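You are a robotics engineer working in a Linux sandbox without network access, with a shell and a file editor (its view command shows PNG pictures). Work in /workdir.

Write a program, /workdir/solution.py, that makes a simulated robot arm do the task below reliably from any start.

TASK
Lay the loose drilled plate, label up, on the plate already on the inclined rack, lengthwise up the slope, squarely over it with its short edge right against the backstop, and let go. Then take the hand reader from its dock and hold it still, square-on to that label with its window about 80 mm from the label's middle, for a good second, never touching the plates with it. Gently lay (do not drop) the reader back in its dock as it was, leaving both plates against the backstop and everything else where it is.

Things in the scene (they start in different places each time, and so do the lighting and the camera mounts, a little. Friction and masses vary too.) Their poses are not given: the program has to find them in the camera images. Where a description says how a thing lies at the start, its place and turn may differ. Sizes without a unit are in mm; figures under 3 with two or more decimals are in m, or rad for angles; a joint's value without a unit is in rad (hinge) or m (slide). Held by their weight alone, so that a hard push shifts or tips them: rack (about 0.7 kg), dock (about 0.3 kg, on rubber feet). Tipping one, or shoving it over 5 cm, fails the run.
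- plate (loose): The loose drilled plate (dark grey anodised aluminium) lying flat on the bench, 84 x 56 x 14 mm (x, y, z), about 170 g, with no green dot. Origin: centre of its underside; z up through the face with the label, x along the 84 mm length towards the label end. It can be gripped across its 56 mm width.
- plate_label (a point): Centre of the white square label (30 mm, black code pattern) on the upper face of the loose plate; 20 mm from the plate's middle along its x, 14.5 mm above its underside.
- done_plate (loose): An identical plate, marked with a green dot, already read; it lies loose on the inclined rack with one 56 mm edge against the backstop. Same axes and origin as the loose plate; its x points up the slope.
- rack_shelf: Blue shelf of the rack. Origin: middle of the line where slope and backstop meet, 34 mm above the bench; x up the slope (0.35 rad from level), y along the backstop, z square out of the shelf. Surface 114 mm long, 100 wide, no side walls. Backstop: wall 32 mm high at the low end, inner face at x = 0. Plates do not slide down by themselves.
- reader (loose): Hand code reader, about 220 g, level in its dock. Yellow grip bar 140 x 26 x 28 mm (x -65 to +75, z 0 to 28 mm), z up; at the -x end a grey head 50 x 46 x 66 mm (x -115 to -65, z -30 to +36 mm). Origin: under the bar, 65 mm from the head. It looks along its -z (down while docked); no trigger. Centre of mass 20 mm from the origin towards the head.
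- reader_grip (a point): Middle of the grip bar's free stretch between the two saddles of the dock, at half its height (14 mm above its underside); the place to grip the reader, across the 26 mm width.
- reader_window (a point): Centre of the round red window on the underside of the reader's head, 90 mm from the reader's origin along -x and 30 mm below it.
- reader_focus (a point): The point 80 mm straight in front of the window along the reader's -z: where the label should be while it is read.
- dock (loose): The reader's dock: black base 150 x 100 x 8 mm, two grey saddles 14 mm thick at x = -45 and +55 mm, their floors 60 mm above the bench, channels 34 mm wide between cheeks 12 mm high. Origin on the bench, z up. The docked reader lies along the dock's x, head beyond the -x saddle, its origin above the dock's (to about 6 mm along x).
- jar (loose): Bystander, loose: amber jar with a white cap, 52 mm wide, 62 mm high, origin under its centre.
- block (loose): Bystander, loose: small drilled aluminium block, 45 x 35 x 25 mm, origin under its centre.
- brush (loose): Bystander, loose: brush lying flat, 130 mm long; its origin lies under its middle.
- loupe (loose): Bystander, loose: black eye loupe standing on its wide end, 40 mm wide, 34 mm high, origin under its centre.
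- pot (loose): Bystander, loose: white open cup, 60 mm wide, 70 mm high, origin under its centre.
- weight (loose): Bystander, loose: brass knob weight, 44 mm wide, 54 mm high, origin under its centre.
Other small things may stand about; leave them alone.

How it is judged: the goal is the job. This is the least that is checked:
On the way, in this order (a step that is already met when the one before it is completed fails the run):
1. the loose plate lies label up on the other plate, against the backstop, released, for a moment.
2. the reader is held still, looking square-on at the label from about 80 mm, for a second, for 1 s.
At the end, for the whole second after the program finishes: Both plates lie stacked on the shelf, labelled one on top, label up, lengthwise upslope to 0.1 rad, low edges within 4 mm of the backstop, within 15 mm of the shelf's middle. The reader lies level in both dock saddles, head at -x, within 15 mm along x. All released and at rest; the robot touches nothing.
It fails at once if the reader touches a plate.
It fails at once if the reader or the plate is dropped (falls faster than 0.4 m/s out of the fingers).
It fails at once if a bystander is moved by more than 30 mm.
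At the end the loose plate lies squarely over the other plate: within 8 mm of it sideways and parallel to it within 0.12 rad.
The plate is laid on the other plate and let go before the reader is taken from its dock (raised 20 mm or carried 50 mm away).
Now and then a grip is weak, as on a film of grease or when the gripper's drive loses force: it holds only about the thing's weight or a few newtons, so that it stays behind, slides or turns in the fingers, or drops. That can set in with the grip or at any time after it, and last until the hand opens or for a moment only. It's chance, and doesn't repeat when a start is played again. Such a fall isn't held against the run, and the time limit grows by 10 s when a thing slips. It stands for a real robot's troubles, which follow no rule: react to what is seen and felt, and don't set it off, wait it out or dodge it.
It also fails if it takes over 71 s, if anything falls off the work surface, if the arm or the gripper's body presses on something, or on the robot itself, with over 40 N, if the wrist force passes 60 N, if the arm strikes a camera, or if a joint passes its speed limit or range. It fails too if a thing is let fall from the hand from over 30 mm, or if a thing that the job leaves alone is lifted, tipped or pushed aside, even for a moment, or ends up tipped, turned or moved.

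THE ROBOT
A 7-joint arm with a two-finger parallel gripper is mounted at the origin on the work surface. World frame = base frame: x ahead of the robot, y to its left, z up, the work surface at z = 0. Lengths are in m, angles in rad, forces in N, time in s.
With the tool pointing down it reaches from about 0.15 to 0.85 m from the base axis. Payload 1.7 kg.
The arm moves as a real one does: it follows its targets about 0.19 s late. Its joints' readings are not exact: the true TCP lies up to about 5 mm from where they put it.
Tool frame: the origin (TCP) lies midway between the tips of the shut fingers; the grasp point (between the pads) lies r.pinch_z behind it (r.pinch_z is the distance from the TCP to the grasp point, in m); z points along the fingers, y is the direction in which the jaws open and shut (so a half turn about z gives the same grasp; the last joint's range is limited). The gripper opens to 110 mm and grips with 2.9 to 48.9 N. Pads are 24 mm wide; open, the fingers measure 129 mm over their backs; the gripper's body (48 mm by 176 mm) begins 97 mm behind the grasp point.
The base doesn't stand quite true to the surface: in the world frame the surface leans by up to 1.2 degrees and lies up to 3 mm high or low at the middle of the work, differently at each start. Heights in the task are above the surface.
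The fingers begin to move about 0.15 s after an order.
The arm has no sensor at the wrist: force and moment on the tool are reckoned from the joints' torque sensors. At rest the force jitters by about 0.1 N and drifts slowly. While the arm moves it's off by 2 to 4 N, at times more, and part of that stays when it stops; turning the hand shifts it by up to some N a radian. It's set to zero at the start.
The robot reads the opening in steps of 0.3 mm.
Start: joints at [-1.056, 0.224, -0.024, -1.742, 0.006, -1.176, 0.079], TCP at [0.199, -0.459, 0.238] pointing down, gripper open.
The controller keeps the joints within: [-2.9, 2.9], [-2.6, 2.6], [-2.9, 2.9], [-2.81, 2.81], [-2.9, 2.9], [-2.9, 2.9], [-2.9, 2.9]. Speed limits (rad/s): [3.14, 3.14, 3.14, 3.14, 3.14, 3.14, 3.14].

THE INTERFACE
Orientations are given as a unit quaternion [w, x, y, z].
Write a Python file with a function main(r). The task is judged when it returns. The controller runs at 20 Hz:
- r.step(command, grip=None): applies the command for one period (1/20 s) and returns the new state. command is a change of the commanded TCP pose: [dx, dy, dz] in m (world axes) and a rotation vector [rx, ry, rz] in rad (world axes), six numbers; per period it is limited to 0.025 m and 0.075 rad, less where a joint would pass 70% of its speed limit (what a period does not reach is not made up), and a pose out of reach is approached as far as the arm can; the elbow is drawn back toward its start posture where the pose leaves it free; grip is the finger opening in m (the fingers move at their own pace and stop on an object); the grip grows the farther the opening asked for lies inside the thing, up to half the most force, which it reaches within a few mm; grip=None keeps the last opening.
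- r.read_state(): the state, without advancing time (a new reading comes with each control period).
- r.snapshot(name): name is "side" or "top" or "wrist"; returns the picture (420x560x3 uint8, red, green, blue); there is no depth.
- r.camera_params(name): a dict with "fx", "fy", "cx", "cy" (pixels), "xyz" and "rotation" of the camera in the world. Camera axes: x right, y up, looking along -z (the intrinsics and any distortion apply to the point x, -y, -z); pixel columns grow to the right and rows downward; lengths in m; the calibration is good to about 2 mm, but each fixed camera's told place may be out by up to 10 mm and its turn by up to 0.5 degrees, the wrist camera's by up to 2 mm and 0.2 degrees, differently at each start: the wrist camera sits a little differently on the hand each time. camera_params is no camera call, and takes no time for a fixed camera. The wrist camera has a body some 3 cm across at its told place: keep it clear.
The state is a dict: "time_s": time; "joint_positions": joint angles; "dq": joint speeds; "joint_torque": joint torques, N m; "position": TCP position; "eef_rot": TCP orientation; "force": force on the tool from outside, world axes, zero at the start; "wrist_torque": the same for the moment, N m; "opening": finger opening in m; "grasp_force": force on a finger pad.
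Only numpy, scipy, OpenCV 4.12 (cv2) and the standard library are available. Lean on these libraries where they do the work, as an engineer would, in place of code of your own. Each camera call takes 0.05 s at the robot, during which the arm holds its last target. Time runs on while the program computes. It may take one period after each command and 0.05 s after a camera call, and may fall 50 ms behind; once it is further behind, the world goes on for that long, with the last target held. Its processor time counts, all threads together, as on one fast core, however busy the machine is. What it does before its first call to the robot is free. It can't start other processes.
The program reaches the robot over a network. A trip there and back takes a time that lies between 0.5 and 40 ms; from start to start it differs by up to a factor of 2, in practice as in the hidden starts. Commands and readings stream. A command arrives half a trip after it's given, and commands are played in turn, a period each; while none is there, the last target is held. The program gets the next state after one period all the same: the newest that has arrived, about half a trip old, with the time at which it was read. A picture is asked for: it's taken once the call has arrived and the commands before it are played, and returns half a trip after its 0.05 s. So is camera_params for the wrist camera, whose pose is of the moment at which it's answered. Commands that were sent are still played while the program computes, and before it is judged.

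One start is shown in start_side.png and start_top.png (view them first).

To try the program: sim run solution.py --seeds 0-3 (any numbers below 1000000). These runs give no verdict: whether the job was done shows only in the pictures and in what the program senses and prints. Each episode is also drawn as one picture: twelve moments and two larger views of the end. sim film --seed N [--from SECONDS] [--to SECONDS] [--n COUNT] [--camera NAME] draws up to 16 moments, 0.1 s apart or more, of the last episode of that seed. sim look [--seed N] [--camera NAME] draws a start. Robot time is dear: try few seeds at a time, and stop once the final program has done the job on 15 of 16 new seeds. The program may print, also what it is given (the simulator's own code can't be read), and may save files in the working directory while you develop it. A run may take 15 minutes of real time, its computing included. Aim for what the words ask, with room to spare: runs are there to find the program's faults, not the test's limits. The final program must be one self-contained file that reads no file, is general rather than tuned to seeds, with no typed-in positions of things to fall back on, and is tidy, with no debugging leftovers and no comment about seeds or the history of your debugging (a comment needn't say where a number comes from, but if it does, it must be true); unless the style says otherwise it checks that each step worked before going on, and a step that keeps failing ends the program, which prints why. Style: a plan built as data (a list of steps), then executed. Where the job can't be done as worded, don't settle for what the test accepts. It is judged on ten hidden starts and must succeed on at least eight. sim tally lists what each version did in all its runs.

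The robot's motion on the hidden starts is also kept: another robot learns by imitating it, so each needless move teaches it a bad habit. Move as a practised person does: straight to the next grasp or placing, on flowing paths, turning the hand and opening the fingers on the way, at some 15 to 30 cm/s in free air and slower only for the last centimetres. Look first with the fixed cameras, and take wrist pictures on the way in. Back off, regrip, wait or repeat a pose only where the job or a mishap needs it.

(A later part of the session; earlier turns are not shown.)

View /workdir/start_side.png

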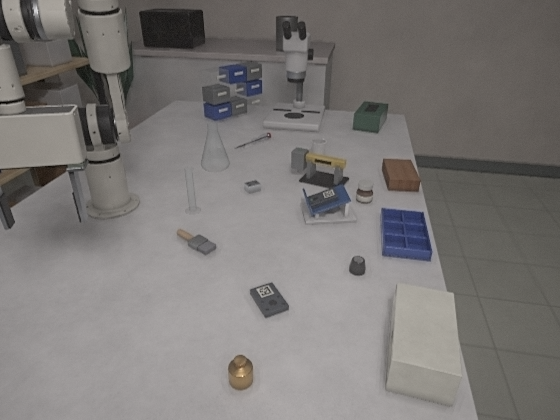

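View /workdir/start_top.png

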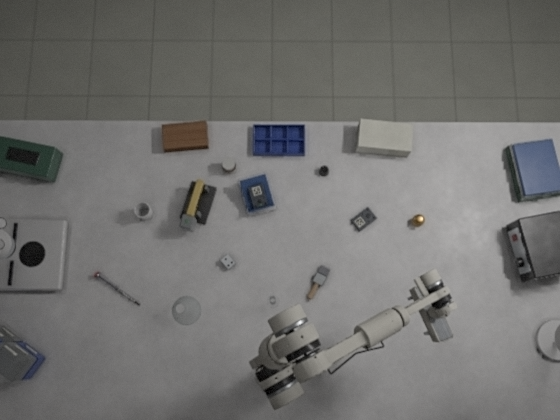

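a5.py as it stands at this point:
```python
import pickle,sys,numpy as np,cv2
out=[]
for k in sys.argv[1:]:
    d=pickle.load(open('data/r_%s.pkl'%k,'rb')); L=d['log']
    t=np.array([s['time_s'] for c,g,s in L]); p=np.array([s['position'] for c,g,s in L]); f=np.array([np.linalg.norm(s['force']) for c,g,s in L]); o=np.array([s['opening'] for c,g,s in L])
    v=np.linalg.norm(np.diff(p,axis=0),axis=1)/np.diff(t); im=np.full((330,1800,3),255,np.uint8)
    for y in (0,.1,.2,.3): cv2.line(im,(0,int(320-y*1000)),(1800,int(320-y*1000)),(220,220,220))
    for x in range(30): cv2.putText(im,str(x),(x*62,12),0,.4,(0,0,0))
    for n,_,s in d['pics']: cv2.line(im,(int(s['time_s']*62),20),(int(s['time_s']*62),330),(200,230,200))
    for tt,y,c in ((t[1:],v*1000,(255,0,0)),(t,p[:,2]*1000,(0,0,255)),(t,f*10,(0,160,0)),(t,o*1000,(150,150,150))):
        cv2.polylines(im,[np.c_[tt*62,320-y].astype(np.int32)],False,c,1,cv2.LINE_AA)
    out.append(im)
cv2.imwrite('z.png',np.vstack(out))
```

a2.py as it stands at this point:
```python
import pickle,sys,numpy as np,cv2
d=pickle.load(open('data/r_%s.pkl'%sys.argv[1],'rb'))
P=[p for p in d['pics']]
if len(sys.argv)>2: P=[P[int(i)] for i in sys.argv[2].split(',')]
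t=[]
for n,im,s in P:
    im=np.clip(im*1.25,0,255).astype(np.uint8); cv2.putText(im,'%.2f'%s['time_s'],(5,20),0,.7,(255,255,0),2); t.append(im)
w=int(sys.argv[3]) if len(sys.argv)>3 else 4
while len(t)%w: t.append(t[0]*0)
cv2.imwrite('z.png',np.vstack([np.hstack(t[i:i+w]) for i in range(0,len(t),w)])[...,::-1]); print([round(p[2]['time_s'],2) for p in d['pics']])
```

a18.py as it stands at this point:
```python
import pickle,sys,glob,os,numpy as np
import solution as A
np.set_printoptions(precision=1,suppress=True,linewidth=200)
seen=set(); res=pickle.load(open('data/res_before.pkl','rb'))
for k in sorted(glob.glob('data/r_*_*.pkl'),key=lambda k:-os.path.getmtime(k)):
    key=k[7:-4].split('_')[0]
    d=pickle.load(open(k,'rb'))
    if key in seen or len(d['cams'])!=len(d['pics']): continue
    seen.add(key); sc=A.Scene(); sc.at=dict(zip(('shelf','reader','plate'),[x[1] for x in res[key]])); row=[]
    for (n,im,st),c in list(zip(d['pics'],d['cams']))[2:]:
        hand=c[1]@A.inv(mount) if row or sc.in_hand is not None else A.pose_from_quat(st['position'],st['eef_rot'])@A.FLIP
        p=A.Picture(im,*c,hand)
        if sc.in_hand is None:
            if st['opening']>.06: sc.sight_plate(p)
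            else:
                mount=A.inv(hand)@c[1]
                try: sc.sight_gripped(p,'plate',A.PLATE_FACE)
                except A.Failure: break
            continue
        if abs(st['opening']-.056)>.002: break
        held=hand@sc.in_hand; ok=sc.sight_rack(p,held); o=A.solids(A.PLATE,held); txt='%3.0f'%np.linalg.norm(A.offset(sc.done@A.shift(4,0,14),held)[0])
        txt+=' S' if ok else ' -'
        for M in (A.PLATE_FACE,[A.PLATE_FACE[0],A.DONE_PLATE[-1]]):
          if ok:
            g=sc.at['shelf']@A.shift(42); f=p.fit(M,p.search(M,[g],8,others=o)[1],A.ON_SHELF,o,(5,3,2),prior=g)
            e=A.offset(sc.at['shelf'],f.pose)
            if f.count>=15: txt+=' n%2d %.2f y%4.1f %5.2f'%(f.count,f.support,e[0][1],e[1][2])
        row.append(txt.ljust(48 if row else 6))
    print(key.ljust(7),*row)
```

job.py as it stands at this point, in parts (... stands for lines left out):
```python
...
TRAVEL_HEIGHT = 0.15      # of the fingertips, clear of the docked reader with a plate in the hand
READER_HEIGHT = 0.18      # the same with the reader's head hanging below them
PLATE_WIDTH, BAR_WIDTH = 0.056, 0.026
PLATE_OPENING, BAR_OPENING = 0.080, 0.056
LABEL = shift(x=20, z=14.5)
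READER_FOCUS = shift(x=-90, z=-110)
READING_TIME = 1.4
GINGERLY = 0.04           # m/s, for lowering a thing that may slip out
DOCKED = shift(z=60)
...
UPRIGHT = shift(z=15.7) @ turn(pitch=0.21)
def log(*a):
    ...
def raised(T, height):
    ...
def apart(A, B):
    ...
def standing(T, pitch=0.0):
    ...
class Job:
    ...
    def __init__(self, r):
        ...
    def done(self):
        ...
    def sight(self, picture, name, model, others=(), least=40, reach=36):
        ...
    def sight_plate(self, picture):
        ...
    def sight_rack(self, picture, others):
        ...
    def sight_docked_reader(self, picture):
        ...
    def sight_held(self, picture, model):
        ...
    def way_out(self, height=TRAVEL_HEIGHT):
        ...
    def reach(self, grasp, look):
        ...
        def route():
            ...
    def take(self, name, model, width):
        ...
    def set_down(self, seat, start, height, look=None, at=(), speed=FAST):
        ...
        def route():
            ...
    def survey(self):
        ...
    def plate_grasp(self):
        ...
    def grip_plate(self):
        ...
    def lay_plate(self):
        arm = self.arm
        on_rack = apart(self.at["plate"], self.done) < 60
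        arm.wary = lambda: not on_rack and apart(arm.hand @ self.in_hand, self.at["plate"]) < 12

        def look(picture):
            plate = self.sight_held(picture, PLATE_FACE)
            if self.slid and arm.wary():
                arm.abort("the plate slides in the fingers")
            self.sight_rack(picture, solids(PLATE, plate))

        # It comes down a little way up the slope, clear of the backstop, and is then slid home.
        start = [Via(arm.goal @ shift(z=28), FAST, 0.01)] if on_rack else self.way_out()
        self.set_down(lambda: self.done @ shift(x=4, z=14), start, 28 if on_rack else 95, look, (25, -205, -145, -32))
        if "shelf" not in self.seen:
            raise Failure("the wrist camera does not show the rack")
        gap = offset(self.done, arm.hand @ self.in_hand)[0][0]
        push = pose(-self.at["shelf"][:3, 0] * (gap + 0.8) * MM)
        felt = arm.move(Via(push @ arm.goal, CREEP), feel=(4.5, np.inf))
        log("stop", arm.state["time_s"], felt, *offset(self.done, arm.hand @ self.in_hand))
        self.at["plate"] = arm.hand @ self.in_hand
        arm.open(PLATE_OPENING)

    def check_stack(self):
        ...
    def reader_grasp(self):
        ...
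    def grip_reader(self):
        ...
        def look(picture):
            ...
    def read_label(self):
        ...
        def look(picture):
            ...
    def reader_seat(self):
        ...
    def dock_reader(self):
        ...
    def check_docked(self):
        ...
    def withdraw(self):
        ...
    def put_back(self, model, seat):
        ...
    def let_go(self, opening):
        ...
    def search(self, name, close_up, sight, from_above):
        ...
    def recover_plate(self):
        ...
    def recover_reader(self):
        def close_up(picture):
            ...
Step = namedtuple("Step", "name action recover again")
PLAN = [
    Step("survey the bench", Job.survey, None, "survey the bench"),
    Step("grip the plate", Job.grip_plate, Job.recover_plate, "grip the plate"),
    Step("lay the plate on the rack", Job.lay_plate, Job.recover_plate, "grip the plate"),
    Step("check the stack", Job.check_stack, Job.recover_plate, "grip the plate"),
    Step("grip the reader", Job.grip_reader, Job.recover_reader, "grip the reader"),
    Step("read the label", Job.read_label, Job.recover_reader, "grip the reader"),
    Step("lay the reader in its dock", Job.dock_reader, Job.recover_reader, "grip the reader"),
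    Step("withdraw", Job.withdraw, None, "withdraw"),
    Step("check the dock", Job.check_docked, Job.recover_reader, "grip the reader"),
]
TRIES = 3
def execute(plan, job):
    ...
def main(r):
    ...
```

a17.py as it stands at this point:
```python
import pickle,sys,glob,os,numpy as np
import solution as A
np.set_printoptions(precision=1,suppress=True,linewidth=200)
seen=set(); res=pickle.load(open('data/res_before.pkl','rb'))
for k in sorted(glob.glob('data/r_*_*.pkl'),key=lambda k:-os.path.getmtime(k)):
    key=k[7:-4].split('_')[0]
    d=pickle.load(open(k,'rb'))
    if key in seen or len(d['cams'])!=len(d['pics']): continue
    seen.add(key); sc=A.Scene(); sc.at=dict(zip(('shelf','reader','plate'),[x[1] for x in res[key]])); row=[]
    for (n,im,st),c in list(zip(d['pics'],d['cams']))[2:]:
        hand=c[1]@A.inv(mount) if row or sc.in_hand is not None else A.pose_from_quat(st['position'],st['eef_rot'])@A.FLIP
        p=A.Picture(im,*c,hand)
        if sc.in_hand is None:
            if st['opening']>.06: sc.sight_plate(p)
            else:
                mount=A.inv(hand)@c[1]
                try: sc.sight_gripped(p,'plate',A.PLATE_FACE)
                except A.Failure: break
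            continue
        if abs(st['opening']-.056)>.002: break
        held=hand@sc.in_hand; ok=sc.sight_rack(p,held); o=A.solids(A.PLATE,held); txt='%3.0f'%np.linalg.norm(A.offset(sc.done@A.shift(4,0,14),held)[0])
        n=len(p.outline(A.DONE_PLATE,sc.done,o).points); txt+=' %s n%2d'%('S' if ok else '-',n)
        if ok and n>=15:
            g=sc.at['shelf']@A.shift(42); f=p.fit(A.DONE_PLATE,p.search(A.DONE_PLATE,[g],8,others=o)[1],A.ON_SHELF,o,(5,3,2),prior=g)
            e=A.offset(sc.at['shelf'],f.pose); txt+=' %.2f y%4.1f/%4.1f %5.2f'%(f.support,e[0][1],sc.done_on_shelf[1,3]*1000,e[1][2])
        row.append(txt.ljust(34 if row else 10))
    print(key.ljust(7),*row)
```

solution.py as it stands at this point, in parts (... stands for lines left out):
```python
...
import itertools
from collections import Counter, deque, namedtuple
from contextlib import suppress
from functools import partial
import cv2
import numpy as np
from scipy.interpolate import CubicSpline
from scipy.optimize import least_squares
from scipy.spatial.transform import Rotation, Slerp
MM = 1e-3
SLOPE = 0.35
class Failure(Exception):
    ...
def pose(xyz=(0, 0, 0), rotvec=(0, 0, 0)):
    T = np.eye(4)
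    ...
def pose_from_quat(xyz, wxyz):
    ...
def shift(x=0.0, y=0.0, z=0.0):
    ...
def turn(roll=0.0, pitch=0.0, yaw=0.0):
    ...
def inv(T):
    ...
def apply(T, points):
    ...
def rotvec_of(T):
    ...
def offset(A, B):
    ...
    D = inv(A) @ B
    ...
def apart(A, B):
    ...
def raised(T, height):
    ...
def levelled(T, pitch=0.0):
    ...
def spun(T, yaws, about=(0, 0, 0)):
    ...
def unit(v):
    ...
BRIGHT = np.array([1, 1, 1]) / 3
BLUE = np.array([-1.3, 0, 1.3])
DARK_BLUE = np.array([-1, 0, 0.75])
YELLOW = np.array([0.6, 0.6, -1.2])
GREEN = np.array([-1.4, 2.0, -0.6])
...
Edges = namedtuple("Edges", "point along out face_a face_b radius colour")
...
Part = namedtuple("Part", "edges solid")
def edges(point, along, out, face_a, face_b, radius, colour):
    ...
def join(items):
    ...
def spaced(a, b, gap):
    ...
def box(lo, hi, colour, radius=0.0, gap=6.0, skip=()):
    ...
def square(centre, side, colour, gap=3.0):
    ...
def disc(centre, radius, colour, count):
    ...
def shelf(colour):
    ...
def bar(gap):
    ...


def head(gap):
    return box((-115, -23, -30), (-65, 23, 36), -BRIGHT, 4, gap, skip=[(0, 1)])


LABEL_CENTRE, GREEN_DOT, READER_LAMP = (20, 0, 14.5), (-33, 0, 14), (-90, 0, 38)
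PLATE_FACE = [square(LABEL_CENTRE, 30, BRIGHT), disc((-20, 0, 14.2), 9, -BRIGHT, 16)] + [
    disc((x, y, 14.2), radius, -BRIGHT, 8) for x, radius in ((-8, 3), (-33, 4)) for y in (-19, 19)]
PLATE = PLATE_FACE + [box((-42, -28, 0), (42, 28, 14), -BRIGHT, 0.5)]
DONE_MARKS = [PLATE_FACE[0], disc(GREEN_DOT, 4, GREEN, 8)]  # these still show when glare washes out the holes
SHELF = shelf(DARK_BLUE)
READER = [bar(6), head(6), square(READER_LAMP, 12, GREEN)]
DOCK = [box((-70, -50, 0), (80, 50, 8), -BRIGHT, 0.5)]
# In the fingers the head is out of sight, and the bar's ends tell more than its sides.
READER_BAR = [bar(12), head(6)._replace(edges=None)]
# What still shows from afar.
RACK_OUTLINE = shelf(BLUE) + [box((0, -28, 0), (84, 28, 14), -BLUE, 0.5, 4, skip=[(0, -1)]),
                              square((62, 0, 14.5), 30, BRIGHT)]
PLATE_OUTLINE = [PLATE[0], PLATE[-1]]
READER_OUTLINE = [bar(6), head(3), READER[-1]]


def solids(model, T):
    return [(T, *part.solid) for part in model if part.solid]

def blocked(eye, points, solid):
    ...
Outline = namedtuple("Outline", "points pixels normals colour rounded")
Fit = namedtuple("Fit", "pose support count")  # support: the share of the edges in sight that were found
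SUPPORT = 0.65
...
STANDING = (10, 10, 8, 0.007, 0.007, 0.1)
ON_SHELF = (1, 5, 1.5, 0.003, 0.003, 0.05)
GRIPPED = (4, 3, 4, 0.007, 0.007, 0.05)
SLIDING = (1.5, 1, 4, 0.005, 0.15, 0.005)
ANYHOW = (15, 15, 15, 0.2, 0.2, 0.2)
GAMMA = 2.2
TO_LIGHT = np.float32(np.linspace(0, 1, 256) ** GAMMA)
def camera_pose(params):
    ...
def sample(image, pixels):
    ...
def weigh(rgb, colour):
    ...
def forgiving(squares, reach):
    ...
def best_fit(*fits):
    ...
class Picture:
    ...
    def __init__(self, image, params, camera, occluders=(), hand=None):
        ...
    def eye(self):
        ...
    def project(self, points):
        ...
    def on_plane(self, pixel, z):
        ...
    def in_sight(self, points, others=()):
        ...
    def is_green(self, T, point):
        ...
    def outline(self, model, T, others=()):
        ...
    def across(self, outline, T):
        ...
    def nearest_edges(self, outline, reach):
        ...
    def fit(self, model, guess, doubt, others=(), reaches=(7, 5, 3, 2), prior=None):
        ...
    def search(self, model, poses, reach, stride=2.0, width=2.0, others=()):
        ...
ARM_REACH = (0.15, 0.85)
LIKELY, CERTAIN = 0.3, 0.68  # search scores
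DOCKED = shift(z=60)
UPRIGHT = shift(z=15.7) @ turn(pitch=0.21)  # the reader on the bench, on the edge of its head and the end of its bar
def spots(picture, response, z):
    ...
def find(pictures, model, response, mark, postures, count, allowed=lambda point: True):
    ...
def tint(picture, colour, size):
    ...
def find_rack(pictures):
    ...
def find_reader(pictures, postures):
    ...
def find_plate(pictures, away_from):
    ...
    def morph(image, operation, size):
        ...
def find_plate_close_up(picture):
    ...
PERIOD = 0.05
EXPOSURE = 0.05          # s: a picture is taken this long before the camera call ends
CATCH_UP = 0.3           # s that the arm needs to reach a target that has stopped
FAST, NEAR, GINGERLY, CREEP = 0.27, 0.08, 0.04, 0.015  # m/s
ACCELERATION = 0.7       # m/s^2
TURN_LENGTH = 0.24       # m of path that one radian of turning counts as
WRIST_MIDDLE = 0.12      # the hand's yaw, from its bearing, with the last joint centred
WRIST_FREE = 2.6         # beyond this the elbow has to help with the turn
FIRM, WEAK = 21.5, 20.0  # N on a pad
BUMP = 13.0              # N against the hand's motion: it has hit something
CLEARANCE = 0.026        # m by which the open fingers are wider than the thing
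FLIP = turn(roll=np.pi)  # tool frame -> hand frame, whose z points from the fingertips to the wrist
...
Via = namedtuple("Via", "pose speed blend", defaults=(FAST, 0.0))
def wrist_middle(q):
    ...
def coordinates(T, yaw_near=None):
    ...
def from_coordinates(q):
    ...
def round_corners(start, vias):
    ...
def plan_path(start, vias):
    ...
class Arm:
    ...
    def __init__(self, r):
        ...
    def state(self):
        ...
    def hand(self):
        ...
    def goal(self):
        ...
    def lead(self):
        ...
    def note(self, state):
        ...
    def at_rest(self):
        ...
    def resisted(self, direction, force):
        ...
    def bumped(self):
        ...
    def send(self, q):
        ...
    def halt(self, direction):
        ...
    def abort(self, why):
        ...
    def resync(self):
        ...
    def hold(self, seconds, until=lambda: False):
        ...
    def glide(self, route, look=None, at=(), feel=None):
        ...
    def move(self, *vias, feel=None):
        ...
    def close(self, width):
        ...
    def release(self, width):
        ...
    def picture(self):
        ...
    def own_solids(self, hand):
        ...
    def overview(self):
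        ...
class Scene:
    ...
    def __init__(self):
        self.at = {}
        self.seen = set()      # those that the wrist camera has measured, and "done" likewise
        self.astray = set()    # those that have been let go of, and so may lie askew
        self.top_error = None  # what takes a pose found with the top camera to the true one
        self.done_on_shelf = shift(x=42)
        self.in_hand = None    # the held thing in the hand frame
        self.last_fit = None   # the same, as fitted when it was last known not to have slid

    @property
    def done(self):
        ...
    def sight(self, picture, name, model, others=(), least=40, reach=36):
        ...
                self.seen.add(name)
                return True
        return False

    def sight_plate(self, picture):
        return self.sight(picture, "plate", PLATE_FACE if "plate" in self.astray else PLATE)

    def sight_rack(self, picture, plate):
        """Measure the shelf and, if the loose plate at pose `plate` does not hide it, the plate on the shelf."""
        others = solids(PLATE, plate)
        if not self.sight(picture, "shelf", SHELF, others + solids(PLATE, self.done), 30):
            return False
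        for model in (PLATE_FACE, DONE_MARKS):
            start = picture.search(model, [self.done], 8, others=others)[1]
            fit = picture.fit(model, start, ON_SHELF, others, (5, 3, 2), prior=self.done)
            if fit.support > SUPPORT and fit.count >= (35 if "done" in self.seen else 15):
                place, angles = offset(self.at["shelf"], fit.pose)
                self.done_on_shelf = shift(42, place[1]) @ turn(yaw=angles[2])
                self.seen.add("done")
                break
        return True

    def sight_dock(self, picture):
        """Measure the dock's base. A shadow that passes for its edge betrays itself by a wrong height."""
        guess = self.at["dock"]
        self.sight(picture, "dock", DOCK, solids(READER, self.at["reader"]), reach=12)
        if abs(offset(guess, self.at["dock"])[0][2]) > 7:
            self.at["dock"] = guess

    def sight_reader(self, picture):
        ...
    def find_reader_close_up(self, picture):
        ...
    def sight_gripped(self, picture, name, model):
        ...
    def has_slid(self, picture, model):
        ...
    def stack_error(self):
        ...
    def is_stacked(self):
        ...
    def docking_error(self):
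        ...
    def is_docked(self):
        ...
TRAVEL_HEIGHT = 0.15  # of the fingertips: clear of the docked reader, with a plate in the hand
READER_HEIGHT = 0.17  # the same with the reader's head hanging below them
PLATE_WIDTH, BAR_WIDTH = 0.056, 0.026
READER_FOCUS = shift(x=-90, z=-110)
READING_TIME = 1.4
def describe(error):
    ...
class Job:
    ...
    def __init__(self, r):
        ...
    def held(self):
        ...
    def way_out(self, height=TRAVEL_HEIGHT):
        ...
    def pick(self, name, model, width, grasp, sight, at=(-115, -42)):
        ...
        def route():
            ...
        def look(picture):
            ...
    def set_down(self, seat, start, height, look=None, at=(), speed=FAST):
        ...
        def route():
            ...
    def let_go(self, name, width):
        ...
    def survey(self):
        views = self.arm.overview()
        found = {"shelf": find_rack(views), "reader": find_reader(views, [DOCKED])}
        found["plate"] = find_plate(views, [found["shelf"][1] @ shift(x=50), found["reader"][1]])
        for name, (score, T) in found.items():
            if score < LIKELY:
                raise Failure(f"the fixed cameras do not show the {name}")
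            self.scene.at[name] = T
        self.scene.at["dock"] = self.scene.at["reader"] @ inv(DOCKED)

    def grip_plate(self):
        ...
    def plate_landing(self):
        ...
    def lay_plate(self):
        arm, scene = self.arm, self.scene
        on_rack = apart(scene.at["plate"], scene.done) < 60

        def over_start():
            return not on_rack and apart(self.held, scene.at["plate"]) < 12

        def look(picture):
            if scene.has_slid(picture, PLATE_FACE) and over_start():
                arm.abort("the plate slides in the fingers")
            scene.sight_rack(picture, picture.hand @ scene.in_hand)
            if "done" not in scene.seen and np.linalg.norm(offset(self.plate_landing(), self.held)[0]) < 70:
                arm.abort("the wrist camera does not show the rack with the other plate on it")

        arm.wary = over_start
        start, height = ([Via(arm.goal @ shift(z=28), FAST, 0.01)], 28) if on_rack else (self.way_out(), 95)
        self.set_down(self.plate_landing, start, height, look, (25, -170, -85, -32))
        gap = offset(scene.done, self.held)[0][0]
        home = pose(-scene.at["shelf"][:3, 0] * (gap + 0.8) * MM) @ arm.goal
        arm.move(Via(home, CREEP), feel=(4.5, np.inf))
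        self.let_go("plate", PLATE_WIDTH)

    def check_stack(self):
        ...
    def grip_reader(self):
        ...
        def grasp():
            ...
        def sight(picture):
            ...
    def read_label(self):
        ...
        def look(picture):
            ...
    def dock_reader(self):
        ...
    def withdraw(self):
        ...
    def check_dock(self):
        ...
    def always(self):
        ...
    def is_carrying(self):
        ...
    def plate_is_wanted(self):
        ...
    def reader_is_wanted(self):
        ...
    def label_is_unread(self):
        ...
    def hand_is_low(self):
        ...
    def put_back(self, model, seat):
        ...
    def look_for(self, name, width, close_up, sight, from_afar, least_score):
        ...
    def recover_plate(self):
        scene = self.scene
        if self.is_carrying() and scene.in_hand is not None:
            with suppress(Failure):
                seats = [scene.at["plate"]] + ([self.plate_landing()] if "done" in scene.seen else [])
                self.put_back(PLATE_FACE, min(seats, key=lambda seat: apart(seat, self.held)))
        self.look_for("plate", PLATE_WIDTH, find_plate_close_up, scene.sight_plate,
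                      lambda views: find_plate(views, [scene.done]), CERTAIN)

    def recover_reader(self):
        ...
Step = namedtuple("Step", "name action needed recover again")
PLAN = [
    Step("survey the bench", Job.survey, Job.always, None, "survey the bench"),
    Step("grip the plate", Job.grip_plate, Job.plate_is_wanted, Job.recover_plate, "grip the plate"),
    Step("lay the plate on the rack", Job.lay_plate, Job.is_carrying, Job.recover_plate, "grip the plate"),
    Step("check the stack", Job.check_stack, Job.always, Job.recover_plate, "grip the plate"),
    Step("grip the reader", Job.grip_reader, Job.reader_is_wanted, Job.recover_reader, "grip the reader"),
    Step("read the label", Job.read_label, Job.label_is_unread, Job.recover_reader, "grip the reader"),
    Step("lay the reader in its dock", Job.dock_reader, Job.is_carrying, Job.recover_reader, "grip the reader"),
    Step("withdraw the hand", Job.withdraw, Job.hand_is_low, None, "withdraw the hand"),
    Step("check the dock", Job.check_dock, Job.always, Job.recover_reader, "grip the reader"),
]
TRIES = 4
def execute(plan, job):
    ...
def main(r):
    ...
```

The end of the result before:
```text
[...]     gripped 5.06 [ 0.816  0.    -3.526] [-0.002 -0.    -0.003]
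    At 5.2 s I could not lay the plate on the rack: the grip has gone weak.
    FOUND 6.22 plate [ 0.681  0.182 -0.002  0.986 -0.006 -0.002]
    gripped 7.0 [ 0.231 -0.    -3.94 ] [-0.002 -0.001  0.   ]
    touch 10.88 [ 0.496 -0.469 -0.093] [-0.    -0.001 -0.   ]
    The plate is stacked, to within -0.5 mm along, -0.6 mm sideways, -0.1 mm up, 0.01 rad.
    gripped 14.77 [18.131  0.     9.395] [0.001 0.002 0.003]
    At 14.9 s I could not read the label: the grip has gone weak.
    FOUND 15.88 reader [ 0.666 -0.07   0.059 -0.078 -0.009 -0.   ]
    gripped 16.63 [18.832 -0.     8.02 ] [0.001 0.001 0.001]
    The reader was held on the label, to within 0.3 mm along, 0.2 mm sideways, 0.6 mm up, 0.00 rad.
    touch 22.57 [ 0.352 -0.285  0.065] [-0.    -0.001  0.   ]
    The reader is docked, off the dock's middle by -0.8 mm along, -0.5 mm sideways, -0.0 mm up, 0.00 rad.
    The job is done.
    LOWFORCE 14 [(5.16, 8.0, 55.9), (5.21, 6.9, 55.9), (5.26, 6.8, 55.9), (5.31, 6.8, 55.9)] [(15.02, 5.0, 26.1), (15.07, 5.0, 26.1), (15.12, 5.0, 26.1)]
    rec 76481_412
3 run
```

```bash
cd /workdir && grep -E "^seed [0-9]+: r|shelf|done_y" last.log | cut -c1-110; python3 a5.py 89914_366 75851_446; awk 'length>120{print FNR": "length}' solution.py; md5sum solution.py; sim run solution.py --seeds 400-403 | tee final2.log | grep -v -E "drawn|printed"
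```

```text
seed 206: ran (22.54 s, 0.33 s of it while the program computed)
      . 4.95 shelf False [0. 0. 0.] [-0.  0. -0.] (0.88, 88)
      . done_y 0.0
      . 6.39 shelf True [ 0.85  -0.416 -1.516] [ 0.    -0.002 -0.007] (0.99, 69)
      . done_y 2.78
      . 7.12 shelf True [-0.073 -2.164  0.636] [-0.002  0.001  0.01 ] (1.0, 47)
      . done_y 2.78
      . 7.51 shelf True [-0.304 -0.853 -1.288] [ 0.003 -0.     0.002] (1.0, 44)
      . done_y 2.78
      . 9.54 shelf True [-0.44   0.718 -0.326] [-0.001 -0.01  -0.005] (1.0, 69)
      . done_y 2.78
seed 110: ran (26.33 s, 0.28 s of it while the program computed)
      . 5.81 shelf False [ 0.  0. -0.] [0. 0. 0.] (0.93, 88)
      . done_y 0.0
      . 7.94 shelf True [ 1.097 -4.638 -4.1  ] [0.004 0.001 0.015] (1.0, 30)
      . done_y -0.29
      . 8.57 shelf True [0.064 0.254 2.132] [ 0.002 -0.002 -0.001] (1.0, 38)
      . done_y -0.29
      . 8.9 shelf True [-0.179  0.081  1.584] [-0.001 -0.001  0.002] (1.0, 46)
      . done_y -0.29
      . 11.03 shelf True [-0.668  0.192 -2.972] [-0.002 -0.012 -0.01 ] (0.97, 69)
      . done_y -0.29
seed 101: ran (25.41 s, 0.52 s of it while the program computed)
      . 7.38 shelf False [0. 0. 0.] [-0. -0.  0.] (0.95, 88)
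      . done_y 0.0
      . 9.32 shelf True [  0.769 -10.712  -2.17 ] [ 0.011 -0.     0.014] (0.96, 48)
      . done_y 5.14
      . 9.7 shelf True [0.675 1.308 3.245] [-0.007 -0.002  0.012] (1.0, 47)
      . done_y 5.14
      . 10.03 shelf True [-0.109  1.299 -2.544] [0.005 0.001 0.006] (1.0, 44)
      . done_y 5.14
      . 11.97 shelf True [-0.077  0.281  0.107] [-0.006 -0.007 -0.002] (0.98, 64)
      . done_y 5.14
6cdaac445f3e93be2d63aef91daa973b  solution.py
seed 400: ran (31.45 s, 0.48 s of it while the program computed)
  peaks (forces smoothed over 0.04 s; joint_speed as a share of its limit): {'wrist_N': 21.32, 'joint_speed': 0.43}
    At 6.1 s I could not lay the plate on the rack: the grip has gone weak.
    The plate is stacked, to within -0.1 mm along, -0.4 mm sideways, 0.2 mm up, 0.01 rad.
    The reader was held on the label, to within 0.0 mm along, -1.5 mm sideways, 0.3 mm up, 0.00 rad.
    The reader is docked, off the dock's middle by -2.7 mm along, -0.9 mm sideways, -0.0 mm up, 0.00 rad.
    The job is done.
seed 401: ran (23.35 s, 0.49 s of it while the program computed)
  peaks (forces smoothed over 0.04 s; joint_speed as a share of its limit): {'wrist_N': 11.37, 'joint_speed': 0.36}
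    At 3.7 s I could not lay the plate on the rack: the grip has gone weak.
    The plate is stacked, to within -0.0 mm along, -0.1 mm sideways, 0.3 mm up, 0.01 rad.
    The reader was held on the label, to within -0.3 mm along, -1.4 mm sideways, 0.4 mm up, 0.00 rad.
    The reader is docked, off the dock's middle by -2.2 mm along, -0.7 mm sideways, 0.0 mm up, 0.00 rad.
    The job is done.
seed 402: ran (23.96 s, 0.35 s of it while the program computed)
  peaks (forces smoothed over 0.04 s; joint_speed as a share of its limit): {'wrist_N': 13.9, 'joint_speed': 0.47}
    The plate is stacked, to within 0.1 mm along, -0.3 mm sideways, -0.1 mm up, 0.01 rad.
    The reader was held on the label, to within 0.6 mm along, -0.8 mm sideways, 0.6 mm up, 0.00 rad.
    The reader is docked, off the dock's middle by -2.9 mm along, -1.3 mm sideways, 0.0 mm up, 0.00 rad.
    The job is done.
seed 403: ran (28.01 s, 0.34 s of it while the program computed)
  peaks (forces smoothed over 0.04 s; joint_speed as a share of its limit): {'wrist_N': 12.89, 'joint_speed': 0.37}
    The plate is stacked, to within 0.4 mm along, -0.2 mm sideways, 0.8 mm up, 0.00 rad.
    The reader was held on the label, to within 0.3 mm along, -1.7 mm sideways, 0.6 mm up, 0.00 rad.
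    The reader is docked, off the dock's middle by 4.3 mm along, -1.1 mm sideways, -0.0 mm up, 0.00 rad.
    The job is done.
4 run
```

```bash
cd /workdir && sed -i 's/A.DONE_PLATE\[-1\]/A.DONE_MARKS[-1]/; s/res_before/res_solution/' a18.py && python3 a18.py | head -3; python3 a2.py 75851_446 7,8,9 3
```

View /workdir/z.png

```text
76481   487 - 
89914   231 -  145 S n88 0.95 y 2.8 -0.00 n48 0.96 y 2.7 -0.00   93 S n20 1.00 y 2.8 -0.00 n20 1.00 y 2.8 -0.00   60 S                                           
75851   366 -  140 -                                             89 S                                             57 S                                           
[0.09, 0.17, 4.14, 4.42, 4.8, 5.43, 5.81, 7.94, 8.57, 8.9, 11.03, 13.67, 14.04, 14.97, 15.36, 15.68, 17.52, 18.5, 18.68, 18.86, 19.04, 19.22, 19.4, 19.58, 19.76, 21.99, 22.48, 24.85]
```

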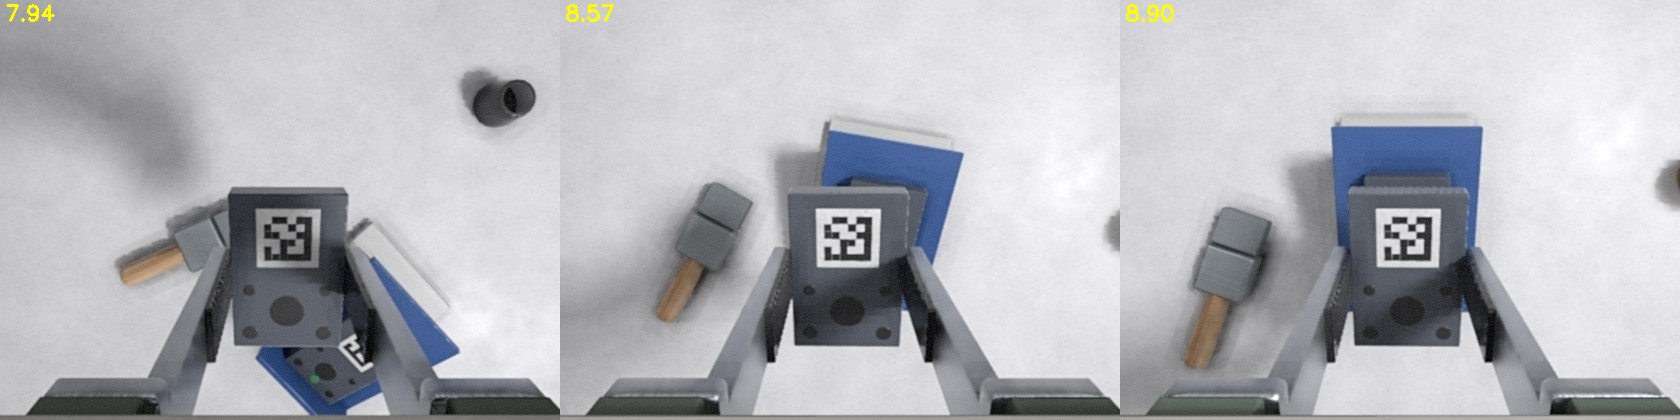

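```bash
cd /workdir && cat > a20.py <<'E'
import pickle,numpy as np,solution as S
b=pickle.load(open('data/res_solution.pkl','rb')); V=pickle.load(open('data/views.pkl','rb'))
truth={'147927':3.7,'125894':-1.1,'125299':-2.9,'100982':3,'101993':4.9,'75851':0,'97338':4.2,'119570':4.3,'113662':3.7,'83911':-1.1,'103945':-.4,'156103':-.3,'92137':-2.7,'154447':0,'145691':4.5,'150710':2.6,'97518':2.6,'130347':-2.8,'131095':-1.5,'87003':2.3,'89914':2.8,'76481':5.1}
E=[]
for k,y in truth.items():
    row=[]
    for v in (0,1):
        p=S.Picture(*V[k][v],S.camera_pose(V[k][v][1])); T=b[k][0][1]
        if v: T=p.search(S.RACK_OUTLINE,[T],15,1.5,1.5)[1]
        f=p.fit(S.SHELF,T,S.STANDING,S.solids(S.PLATE,T@S.shift(42)),(3,2,2)); g=f.pose@S.shift(42)
        for M in ([S.PLATE_FACE[0]],[S.PLATE_FACE[0],S.box((-42,-28,0),(42,28,14),-S.BLUE,.5,4,skip=[(0,-1)])]):
            h=p.fit(M,g,S.ON_SHELF,(),(3,2,2)); row+=[S.offset(f.pose,h.pose)[0][1]-y,h.support]
        row.append(f.support)
    E.append(row); print(k.ljust(7),y,np.round(row,2))
print(np.mean(E,0).round(2),np.std(E,0).round(2),np.std(list(truth.values())))
E
python3 a20.py
```

```text
147927  3.7 [ 0.14  1.    2.48  0.71  0.6  -2.89  1.   -3.45  0.83  1.  ]
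125894  -1.1 [-1.55  1.    1.06  0.71  0.9   0.73  1.   -0.18  0.73  0.84]
125299  -2.9 [ 0.44  1.    4.14  0.6   0.73 -0.41  0.95 -1.26  0.85  0.82]
100982  3 [-0.1   1.    0.21  0.75  0.8  -5.2   1.   -4.35  0.84  0.93]
101993  4.9 [-2.38  1.    1.72  0.6   0.71 -6.37  1.   -5.67  0.81  0.94]
75851   0 [-0.06  1.    3.13  0.69  0.83 -2.81  1.   -2.87  0.91  0.96]
97338   4.2 [-0.61  1.    2.32  0.65  0.61 -2.99  1.   -3.08  0.85  0.96]
119570  4.3 [-2.81  1.   -1.    0.57  0.7  -4.61  1.   -5.7   0.72  0.96]
113662  3.7 [-0.88  1.   -0.91  0.78  0.69 -5.79  0.98 -4.01  0.89  0.97]
83911   -1.1 [-0.53  0.9   2.71  0.66  0.91 -2.9   1.   -3.1   0.79  0.94]
103945  -0.4 [-0.92  1.    2.51  0.65  0.97 -1.98  1.   -2.94  0.98  0.94]
156103  -0.3 [-0.21  1.   -2.18  0.66  0.83 -2.59  0.5  -0.38  0.65  0.57]
92137   -2.7 [ 0.47  1.    3.34  0.72  0.77 -2.88  0.62  0.15  0.7   0.86]
154447  0 [ 0.69  1.    2.93  0.81  0.83 -1.45  1.   -0.95  0.96  0.99]
145691  4.5 [-2.55  0.95  1.38  0.7   0.87 -4.88  1.   -3.93  0.75  0.98]
150710  2.6 [-0.29  1.    2.73  0.6   0.7  -1.56  0.9  -0.99  0.76  1.  ]
97518   2.6 [ 0.52  0.68  1.52  0.82  0.66 -4.76  1.   -4.47  0.85  0.88]
130347  -2.8 [ 9.97  0.62  7.35  0.65  0.66 -4.2   1.   -4.57  0.71  0.98]
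131095  -1.5 [-1.35  1.    1.94  0.67  0.81 -2.53  1.   -0.92  0.82  0.77]
87003   2.3 [-0.29  1.    2.64  0.73  0.7  -4.84  0.98 -5.08  0.82  0.96]
89914   2.8 [-0.58  1.    0.35  0.73  0.7  -4.02  0.95 -3.48  0.83  0.94]
76481   5.1 [-1.67  1.    1.43  0.67  0.66 -5.98  1.   -6.35  0.87  0.96]
[-0.21  0.96  1.9   0.69  0.76 -3.4   0.95 -3.07  0.81  0.92] [2.43 0.1  1.93 0.07 0.1  1.8  0.13 1.9  0.08 0.1 ] 2.6499532196089244
```

```bash
cd /workdir && python3 - <<'E'
s=open('solution.py').read()
def rep(a,b):
    global s
    assert s.count(a)==1,(a,s.count(a)); s=s.replace(a,b)
rep(''', and "done" likewise''','')
rep('''        self.done_on_shelf = shift(x=42)
''','''        self.done_on_shelf = shift(x=42)
        self.done_shows = None  # whether the wrist camera finds that plate there; None while it is hidden
''')
i=s.index("        for model in (PLATE_FACE, DONE_MARKS):"); j=s.index("    def sight_dock(")
s=s[:i]+'''        for model in (PLATE_FACE, DONE_MARKS):
            start = picture.search(model, [self.done], 8, others=others)[1]
            fit = picture.fit(model, start, ON_SHELF, others, (5, 3, 2), prior=self.done)
            if fit.support > SUPPORT and fit.count >= (35 if self.done_shows else 20):
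                place, angles = offset(self.at["shelf"], fit.pose)
                self.done_on_shelf, self.done_shows = shift(42, place[1]) @ turn(yaw=angles[2]), True
                return True
        if fit.count >= 35 and fit.support < 0.5 and not self.done_shows:
            self.done_shows = False
        return True

    def rack_is_confirmed(self):
        return "shelf" in self.seen and self.done_shows is not False

'''+s[j:]
rep('''    def sight_rack(self, picture, plate):
''','''    def sight_done_from_afar(self, picture):
        """How far to one side of the shelf its plate lies, for the carried plate may hide that later."""
        shelf_pose = picture.fit(SHELF, self.at["shelf"], STANDING, solids(PLATE, self.done), (3, 2, 2)).pose
        fit = picture.fit([LABEL], shelf_pose @ self.done_on_shelf, ON_SHELF, reaches=(3, 2, 2))
        if fit.support > 0.8:
            self.done_on_shelf = shift(42, offset(shelf_pose, fit.pose)[0][1])

    def sight_rack(self, picture, plate):
''')
rep('''PLATE_FACE = [square(LABEL_CENTRE, 30, BRIGHT), disc(''','''LABEL = square(LABEL_CENTRE, 30, BRIGHT)
PLATE_FACE = [LABEL, disc(''')
rep("DONE_MARKS = [PLATE_FACE[0],","DONE_MARKS = [LABEL,")
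rep("PLATE_OUTLINE = [PLATE[0], PLATE[-1]]","PLATE_OUTLINE = [LABEL, PLATE[-1]]")
rep('''        self.scene.at["dock"] = self.scene.at["reader"] @ inv(DOCKED)
''','''        self.scene.at["dock"] = self.scene.at["reader"] @ inv(DOCKED)
        self.scene.sight_done_from_afar(views[0])
''')
rep('''if "done" not in scene.seen and np.linalg.norm(offset(self.plate_landing(), self.held)[0]) < 70:''','''if not scene.rack_is_confirmed() and np.linalg.norm(offset(self.plate_landing(), self.held)[0]) < 80:''')
rep("(25, -170, -85, -32)","(25, -205, -145, -32)")
rep('''if "done" in scene.seen else [])''','''if scene.rack_is_confirmed() else [])''')
a=s.index("        self.at = {}\n"); b=s.index("    @property\n    def done(")
s=s[:a]+'''        self.at = {}
        self.seen = set()       # those that the wrist camera has measured
        self.astray = set()     # those that have been let go of, and so may lie askew
        self.top_error = None   # what takes a pose found with the top camera to the true one
        self.done_on_shelf = shift(x=42)  # the plate that lies against the backstop
        self.done_shows = None  # whether the wrist camera finds it there; None while it is hidden
        self.in_hand = None     # the held thing in the hand frame
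        self.last_fit = None    # the same, as fitted when it was last known not to have slid

'''+s[b:]
open('solution.py','w').write(s)
E
cat > a21.py <<'E'
import pickle,glob,os,numpy as np
import solution as A
seen=set(); res=pickle.load(open('data/res_solution.pkl','rb'))
for k in sorted(glob.glob('data/r_*_*.pkl'),key=lambda k:os.path.getmtime(k)):
    key=k[7:-4].split('_')[0]; d=pickle.load(open(k,'rb'))
    if key in seen or len(d['cams'])!=len(d['pics']): continue
    seen.add(key); sc=A.Scene(); sc.at=dict(zip(('shelf','reader','plate'),[x[1] for x in res[key]]))
    sc.sight_done_from_afar(A.Picture(d['pics'][0][1],*d['cams'][0])); row=['%.1f'%(sc.done_on_shelf[1,3]*1e3)]
    for (n,im,st),c in list(zip(d['pics'],d['cams']))[2:]:
        hand=c[1]@A.inv(mount) if sc.in_hand is not None else A.pose_from_quat(st['position'],st['eef_rot'])@A.FLIP
        p=A.Picture(im,*c,hand)
        if sc.in_hand is None:
            if st['opening']>.06: sc.sight_plate(p)
            else: mount=A.inv(hand)@c[1]; sc.sight_gripped(p,'plate',A.PLATE_FACE)
            continue
        if abs(st['opening']-.056)>.002: break
        ok=sc.sight_rack(p,hand@sc.in_hand); row.append('%s %s %.1f'%('S' if ok else '-',sc.done_shows,sc.done_on_shelf[1,3]*1e3))
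    print(key.ljust(7),*[r.ljust(13) for r in row],sc.rack_is_confirmed())
E
python3 a21.py; awk 'length>120{print FNR": "length}' solution.py; python3 -m pyflakes solution.py
```

```text
87003   2.0           - None 2.0    S True 3.0    S True 2.4    S True 2.4    True
131095  -2.7          - None -2.7   - None -2.7   S True -1.5   S True -1.5   True
130347  0.0           - None 0.0    S True -2.0   S True -4.0   S True -4.0   True
97518   0.0           - None 0.0    S True 3.2    S True 2.6    S True 2.6    True
150710  2.3           - None 2.3    - None 2.3    S True 2.7    S True 2.7    True
145691  2.0           - None 2.0    S True 6.4    S True 4.5    S True 4.5    True
170289  2.4           - None 2.4    False
76481   3.4           - None 3.4    False
154447  0.6           - None 0.6    S True 1.0    S True -1.6   S True -1.6   True
92137   -2.2          - None -2.2   S True -2.7   True
156103  -0.6          - None -0.6   S True -0.5   S True -0.3   S True -0.3   True
103945  -1.3          - None -1.3   S True 0.4    S True -0.4   S True -0.4   True
83911   -1.6          - None -1.6   S None -1.6   S True -1.2   S True -1.2   True
113662  2.8           - None 2.8    S True 6.1    S True 3.7    S True 3.7    True
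119570  1.5           - None 1.5    S None 1.5    S True 3.9    S True 3.9    True
97338   3.5           - None 3.5    S True 5.7    S True 4.2    S True 4.2    True
101993  2.4           - None 2.4    - None 2.4    S True 4.7    S True 4.7    True
75851   -0.0          - None -0.0   - None -0.0   S True 0.4    S True 0.4    True
125299  -2.4          - None -2.4   S True -3.9   S True -3.1   S True -3.1   True
100982  2.7           - None 2.7    S True 3.3    S True 3.0    S True 3.0    True
125894  -2.7          - None -2.7   S True -0.1   S True -1.1   S True -1.1   True
147927  3.9           - None 3.9    S True 3.7    S True 3.7    True
78860   2.9           - None 2.9    False
89914   2.1           - None 2.1    S True 2.8    S True 2.8    S True 2.8    True
```

```bash
cd /workdir && md5sum solution.py; sim run solution.py --seeds 404-407 | tee final3.log | grep -v -E "printed"
```

```text
22a7f6b625c55843e49fb0d5b3e33a8f  solution.py
seed 404: ran (27.57 s, 0.31 s of it while the program computed)
  peaks (forces smoothed over 0.04 s; joint_speed as a share of its limit): {'wrist_N': 12.22, 'joint_speed': 0.48}
    The plate is stacked, to within -0.5 mm along, 0.1 mm sideways, 0.3 mm up, 0.01 rad.
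    The reader was held on the label, to within 0.6 mm along, 1.0 mm sideways, 0.1 mm up, 0.00 rad.
    The reader is docked, off the dock's middle by -2.0 mm along, -0.4 mm sideways, 0.0 mm up, 0.00 rad.
    The job is done.
seed 405: ran (31.82 s, 0.28 s of it while the program computed)
  peaks (forces smoothed over 0.04 s; joint_speed as a share of its limit): {'wrist_N': 15.03, 'joint_speed': 0.55}
    The plate is stacked, to within -0.7 mm along, -0.0 mm sideways, -0.6 mm up, 0.00 rad.
    The reader was held on the label, to within -0.3 mm along, -1.5 mm sideways, 0.3 mm up, 0.00 rad.
    The reader is docked, off the dock's middle by -3.1 mm along, -2.1 mm sideways, 0.0 mm up, 0.00 rad.
    The job is done.
seed 406: ran (31.39 s, 0.39 s of it while the program computed)
  peaks (forces smoothed over 0.04 s; joint_speed as a share of its limit): {'wrist_N': 13.15, 'joint_speed': 0.21}
    The plate is stacked, to within 0.3 mm along, 0.1 mm sideways, 0.8 mm up, 0.01 rad.
    At 17.2 s I could not read the label: the reader slides in the fingers.
    The reader was held on the label, to within 0.3 mm along, 1.1 mm sideways, 0.3 mm up, 0.00 rad.
    The reader is docked, off the dock's middle by 5.2 mm along, -0.4 mm sideways, 0.0 mm up, 0.00 rad.
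    The job is done.
seed 407: ran (26.72 s, 0.42 s of it while the program computed)
  peaks (forces smoothed over 0.04 s; joint_speed as a share of its limit): {'wrist_N': 14.91, 'joint_speed': 0.4}
    At 4.5 s I could not lay the plate on the rack: the grip has gone weak.
    The plate is stacked, to within -0.4 mm along, 0.1 mm sideways, -0.0 mm up, 0.01 rad.
    The reader was held on the label, to within 0.0 mm along, 1.3 mm sideways, 0.2 mm up, 0.00 rad.
    The reader is docked, off the dock's middle by 5.4 mm along, -0.6 mm sideways, 0.0 mm up, 0.00 rad.
    The job is done.
seed 404 drawn, picture: /workdir/pics/film_164_404.png
seed 405 drawn, picture: /workdir/pics/film_164_405.png
seed 406 drawn, picture: /workdir/pics/film_164_406.png
seed 407 drawn, picture: /workdir/pics/film_164_407.png
4 run
```

```bash
cd /workdir && sim run solution.py --seeds 408-411 | tee -a final3.log | grep -v -E "printed"
```

View /workdir/pics/film_164_405.png

```text
seed 408: ran (23.92 s, 0.39 s of it while the program computed)
  peaks (forces smoothed over 0.04 s; joint_speed as a share of its limit): {'wrist_N': 13.72, 'joint_speed': 0.44}
    The plate is stacked, to within 0.1 mm along, -0.9 mm sideways, 0.4 mm up, 0.01 rad.
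    The reader was held on the label, to within 0.1 mm along, -1.0 mm sideways, 0.5 mm up, 0.00 rad.
    The reader is docked, off the dock's middle by 4.8 mm along, -0.3 mm sideways, 0.0 mm up, 0.00 rad.
    The job is done.
seed 409: ran (21.32 s, 0.31 s of it while the program computed)
  peaks (forces smoothed over 0.04 s; joint_speed as a share of its limit): {'wrist_N': 9.31, 'joint_speed': 0.35}
    The plate is stacked, to within -0.2 mm along, 0.2 mm sideways, -0.2 mm up, 0.01 rad.
    The reader was held on the label, to within 0.6 mm along, 0.7 mm sideways, 0.1 mm up, 0.00 rad.
    The reader is docked, off the dock's middle by -3.6 mm along, -0.7 mm sideways, 0.0 mm up, 0.00 rad.
    The job is done.
seed 410: ran (25.67 s, 0.35 s of it while the program computed)
  peaks (forces smoothed over 0.04 s; joint_speed as a share of its limit): {'wrist_N': 10.85, 'joint_speed': 0.25}
    The plate is stacked, to within -0.3 mm along, -0.3 mm sideways, 0.0 mm up, 0.01 rad.
    The reader was held on the label, to within 0.3 mm along, 1.2 mm sideways, 0.5 mm up, 0.00 rad.
    The reader is docked, off the dock's middle by -0.1 mm along, -0.4 mm sideways, 0.0 mm up, 0.00 rad.
    The job is done.
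seed 411: ran (21.55 s, 0.36 s of it while the program computed)
  peaks (forces smoothed over 0.04 s; joint_speed as a share of its limit): {'wrist_N': 12.26, 'joint_speed': 0.35}
    The plate is stacked, to within 0.0 mm along, -0.3 mm sideways, 0.3 mm up, 0.01 rad.
    The reader was held on the label, to within -0.3 mm along, -1.0 mm sideways, 0.7 mm up, 0.00 rad.
    The reader is docked, off the dock's middle by -2.6 mm along, -0.6 mm sideways, 0.0 mm up, 0.00 rad.
    The job is done.
seed 408 drawn, picture: /workdir/pics/film_168_408.png
seed 409 drawn, picture: /workdir/pics/film_168_409.png
seed 410 drawn, picture: /workdir/pics/film_168_410.png
seed 411 drawn, picture: /workdir/pics/film_168_411.png
4 run
```

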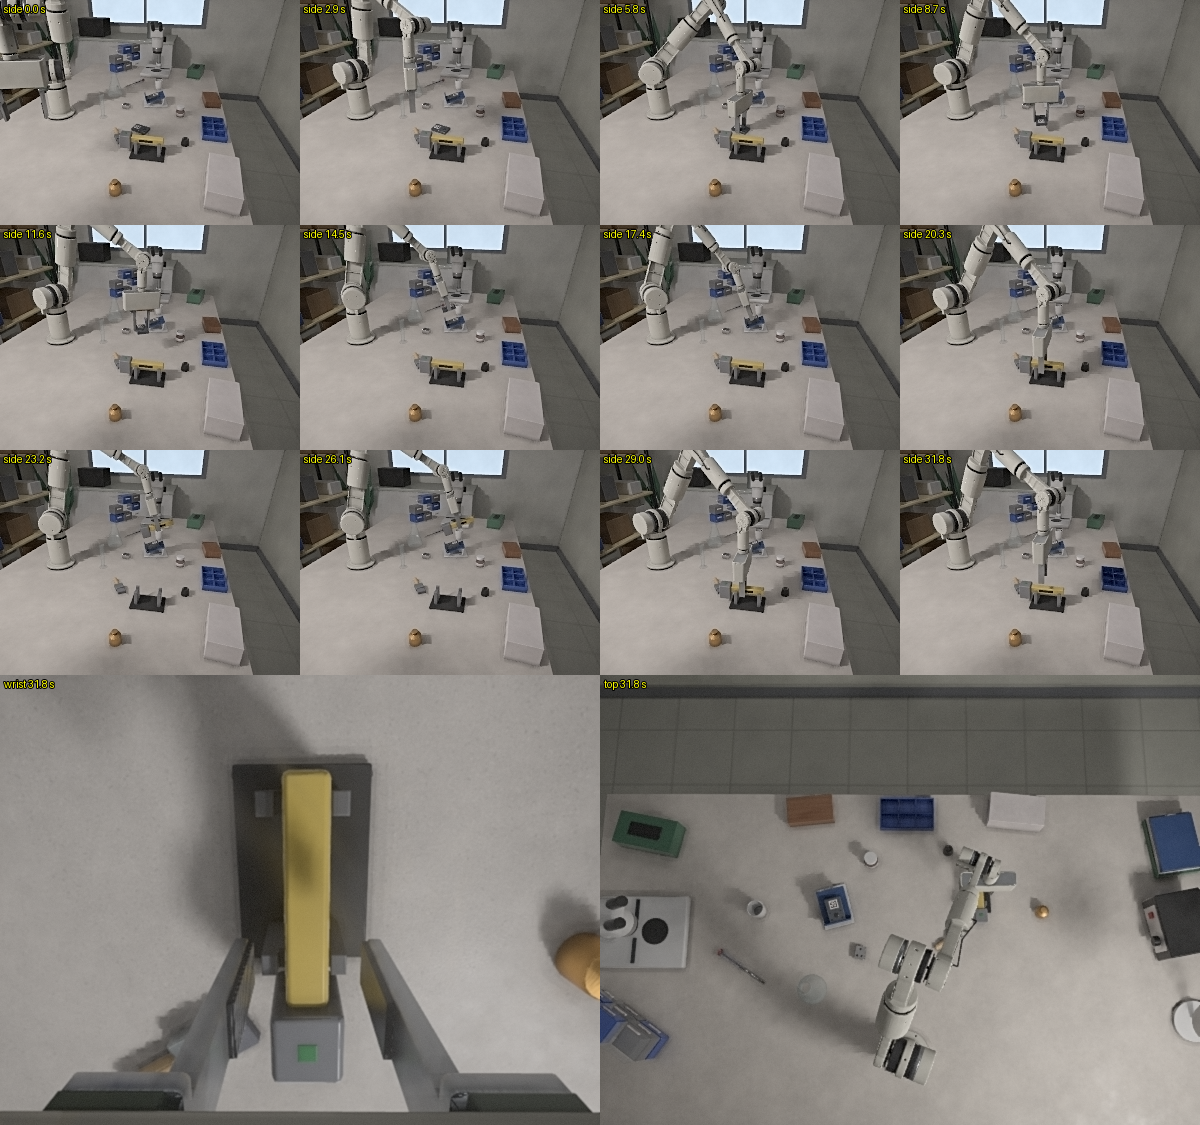

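```bash
cd /workdir && sim film --seed 405 --from 1 --to 16 --n 16 --camera top
```

```text
picture: /workdir/pics/part_4_405.png
```

View /workdir/pics/part_4_405.png

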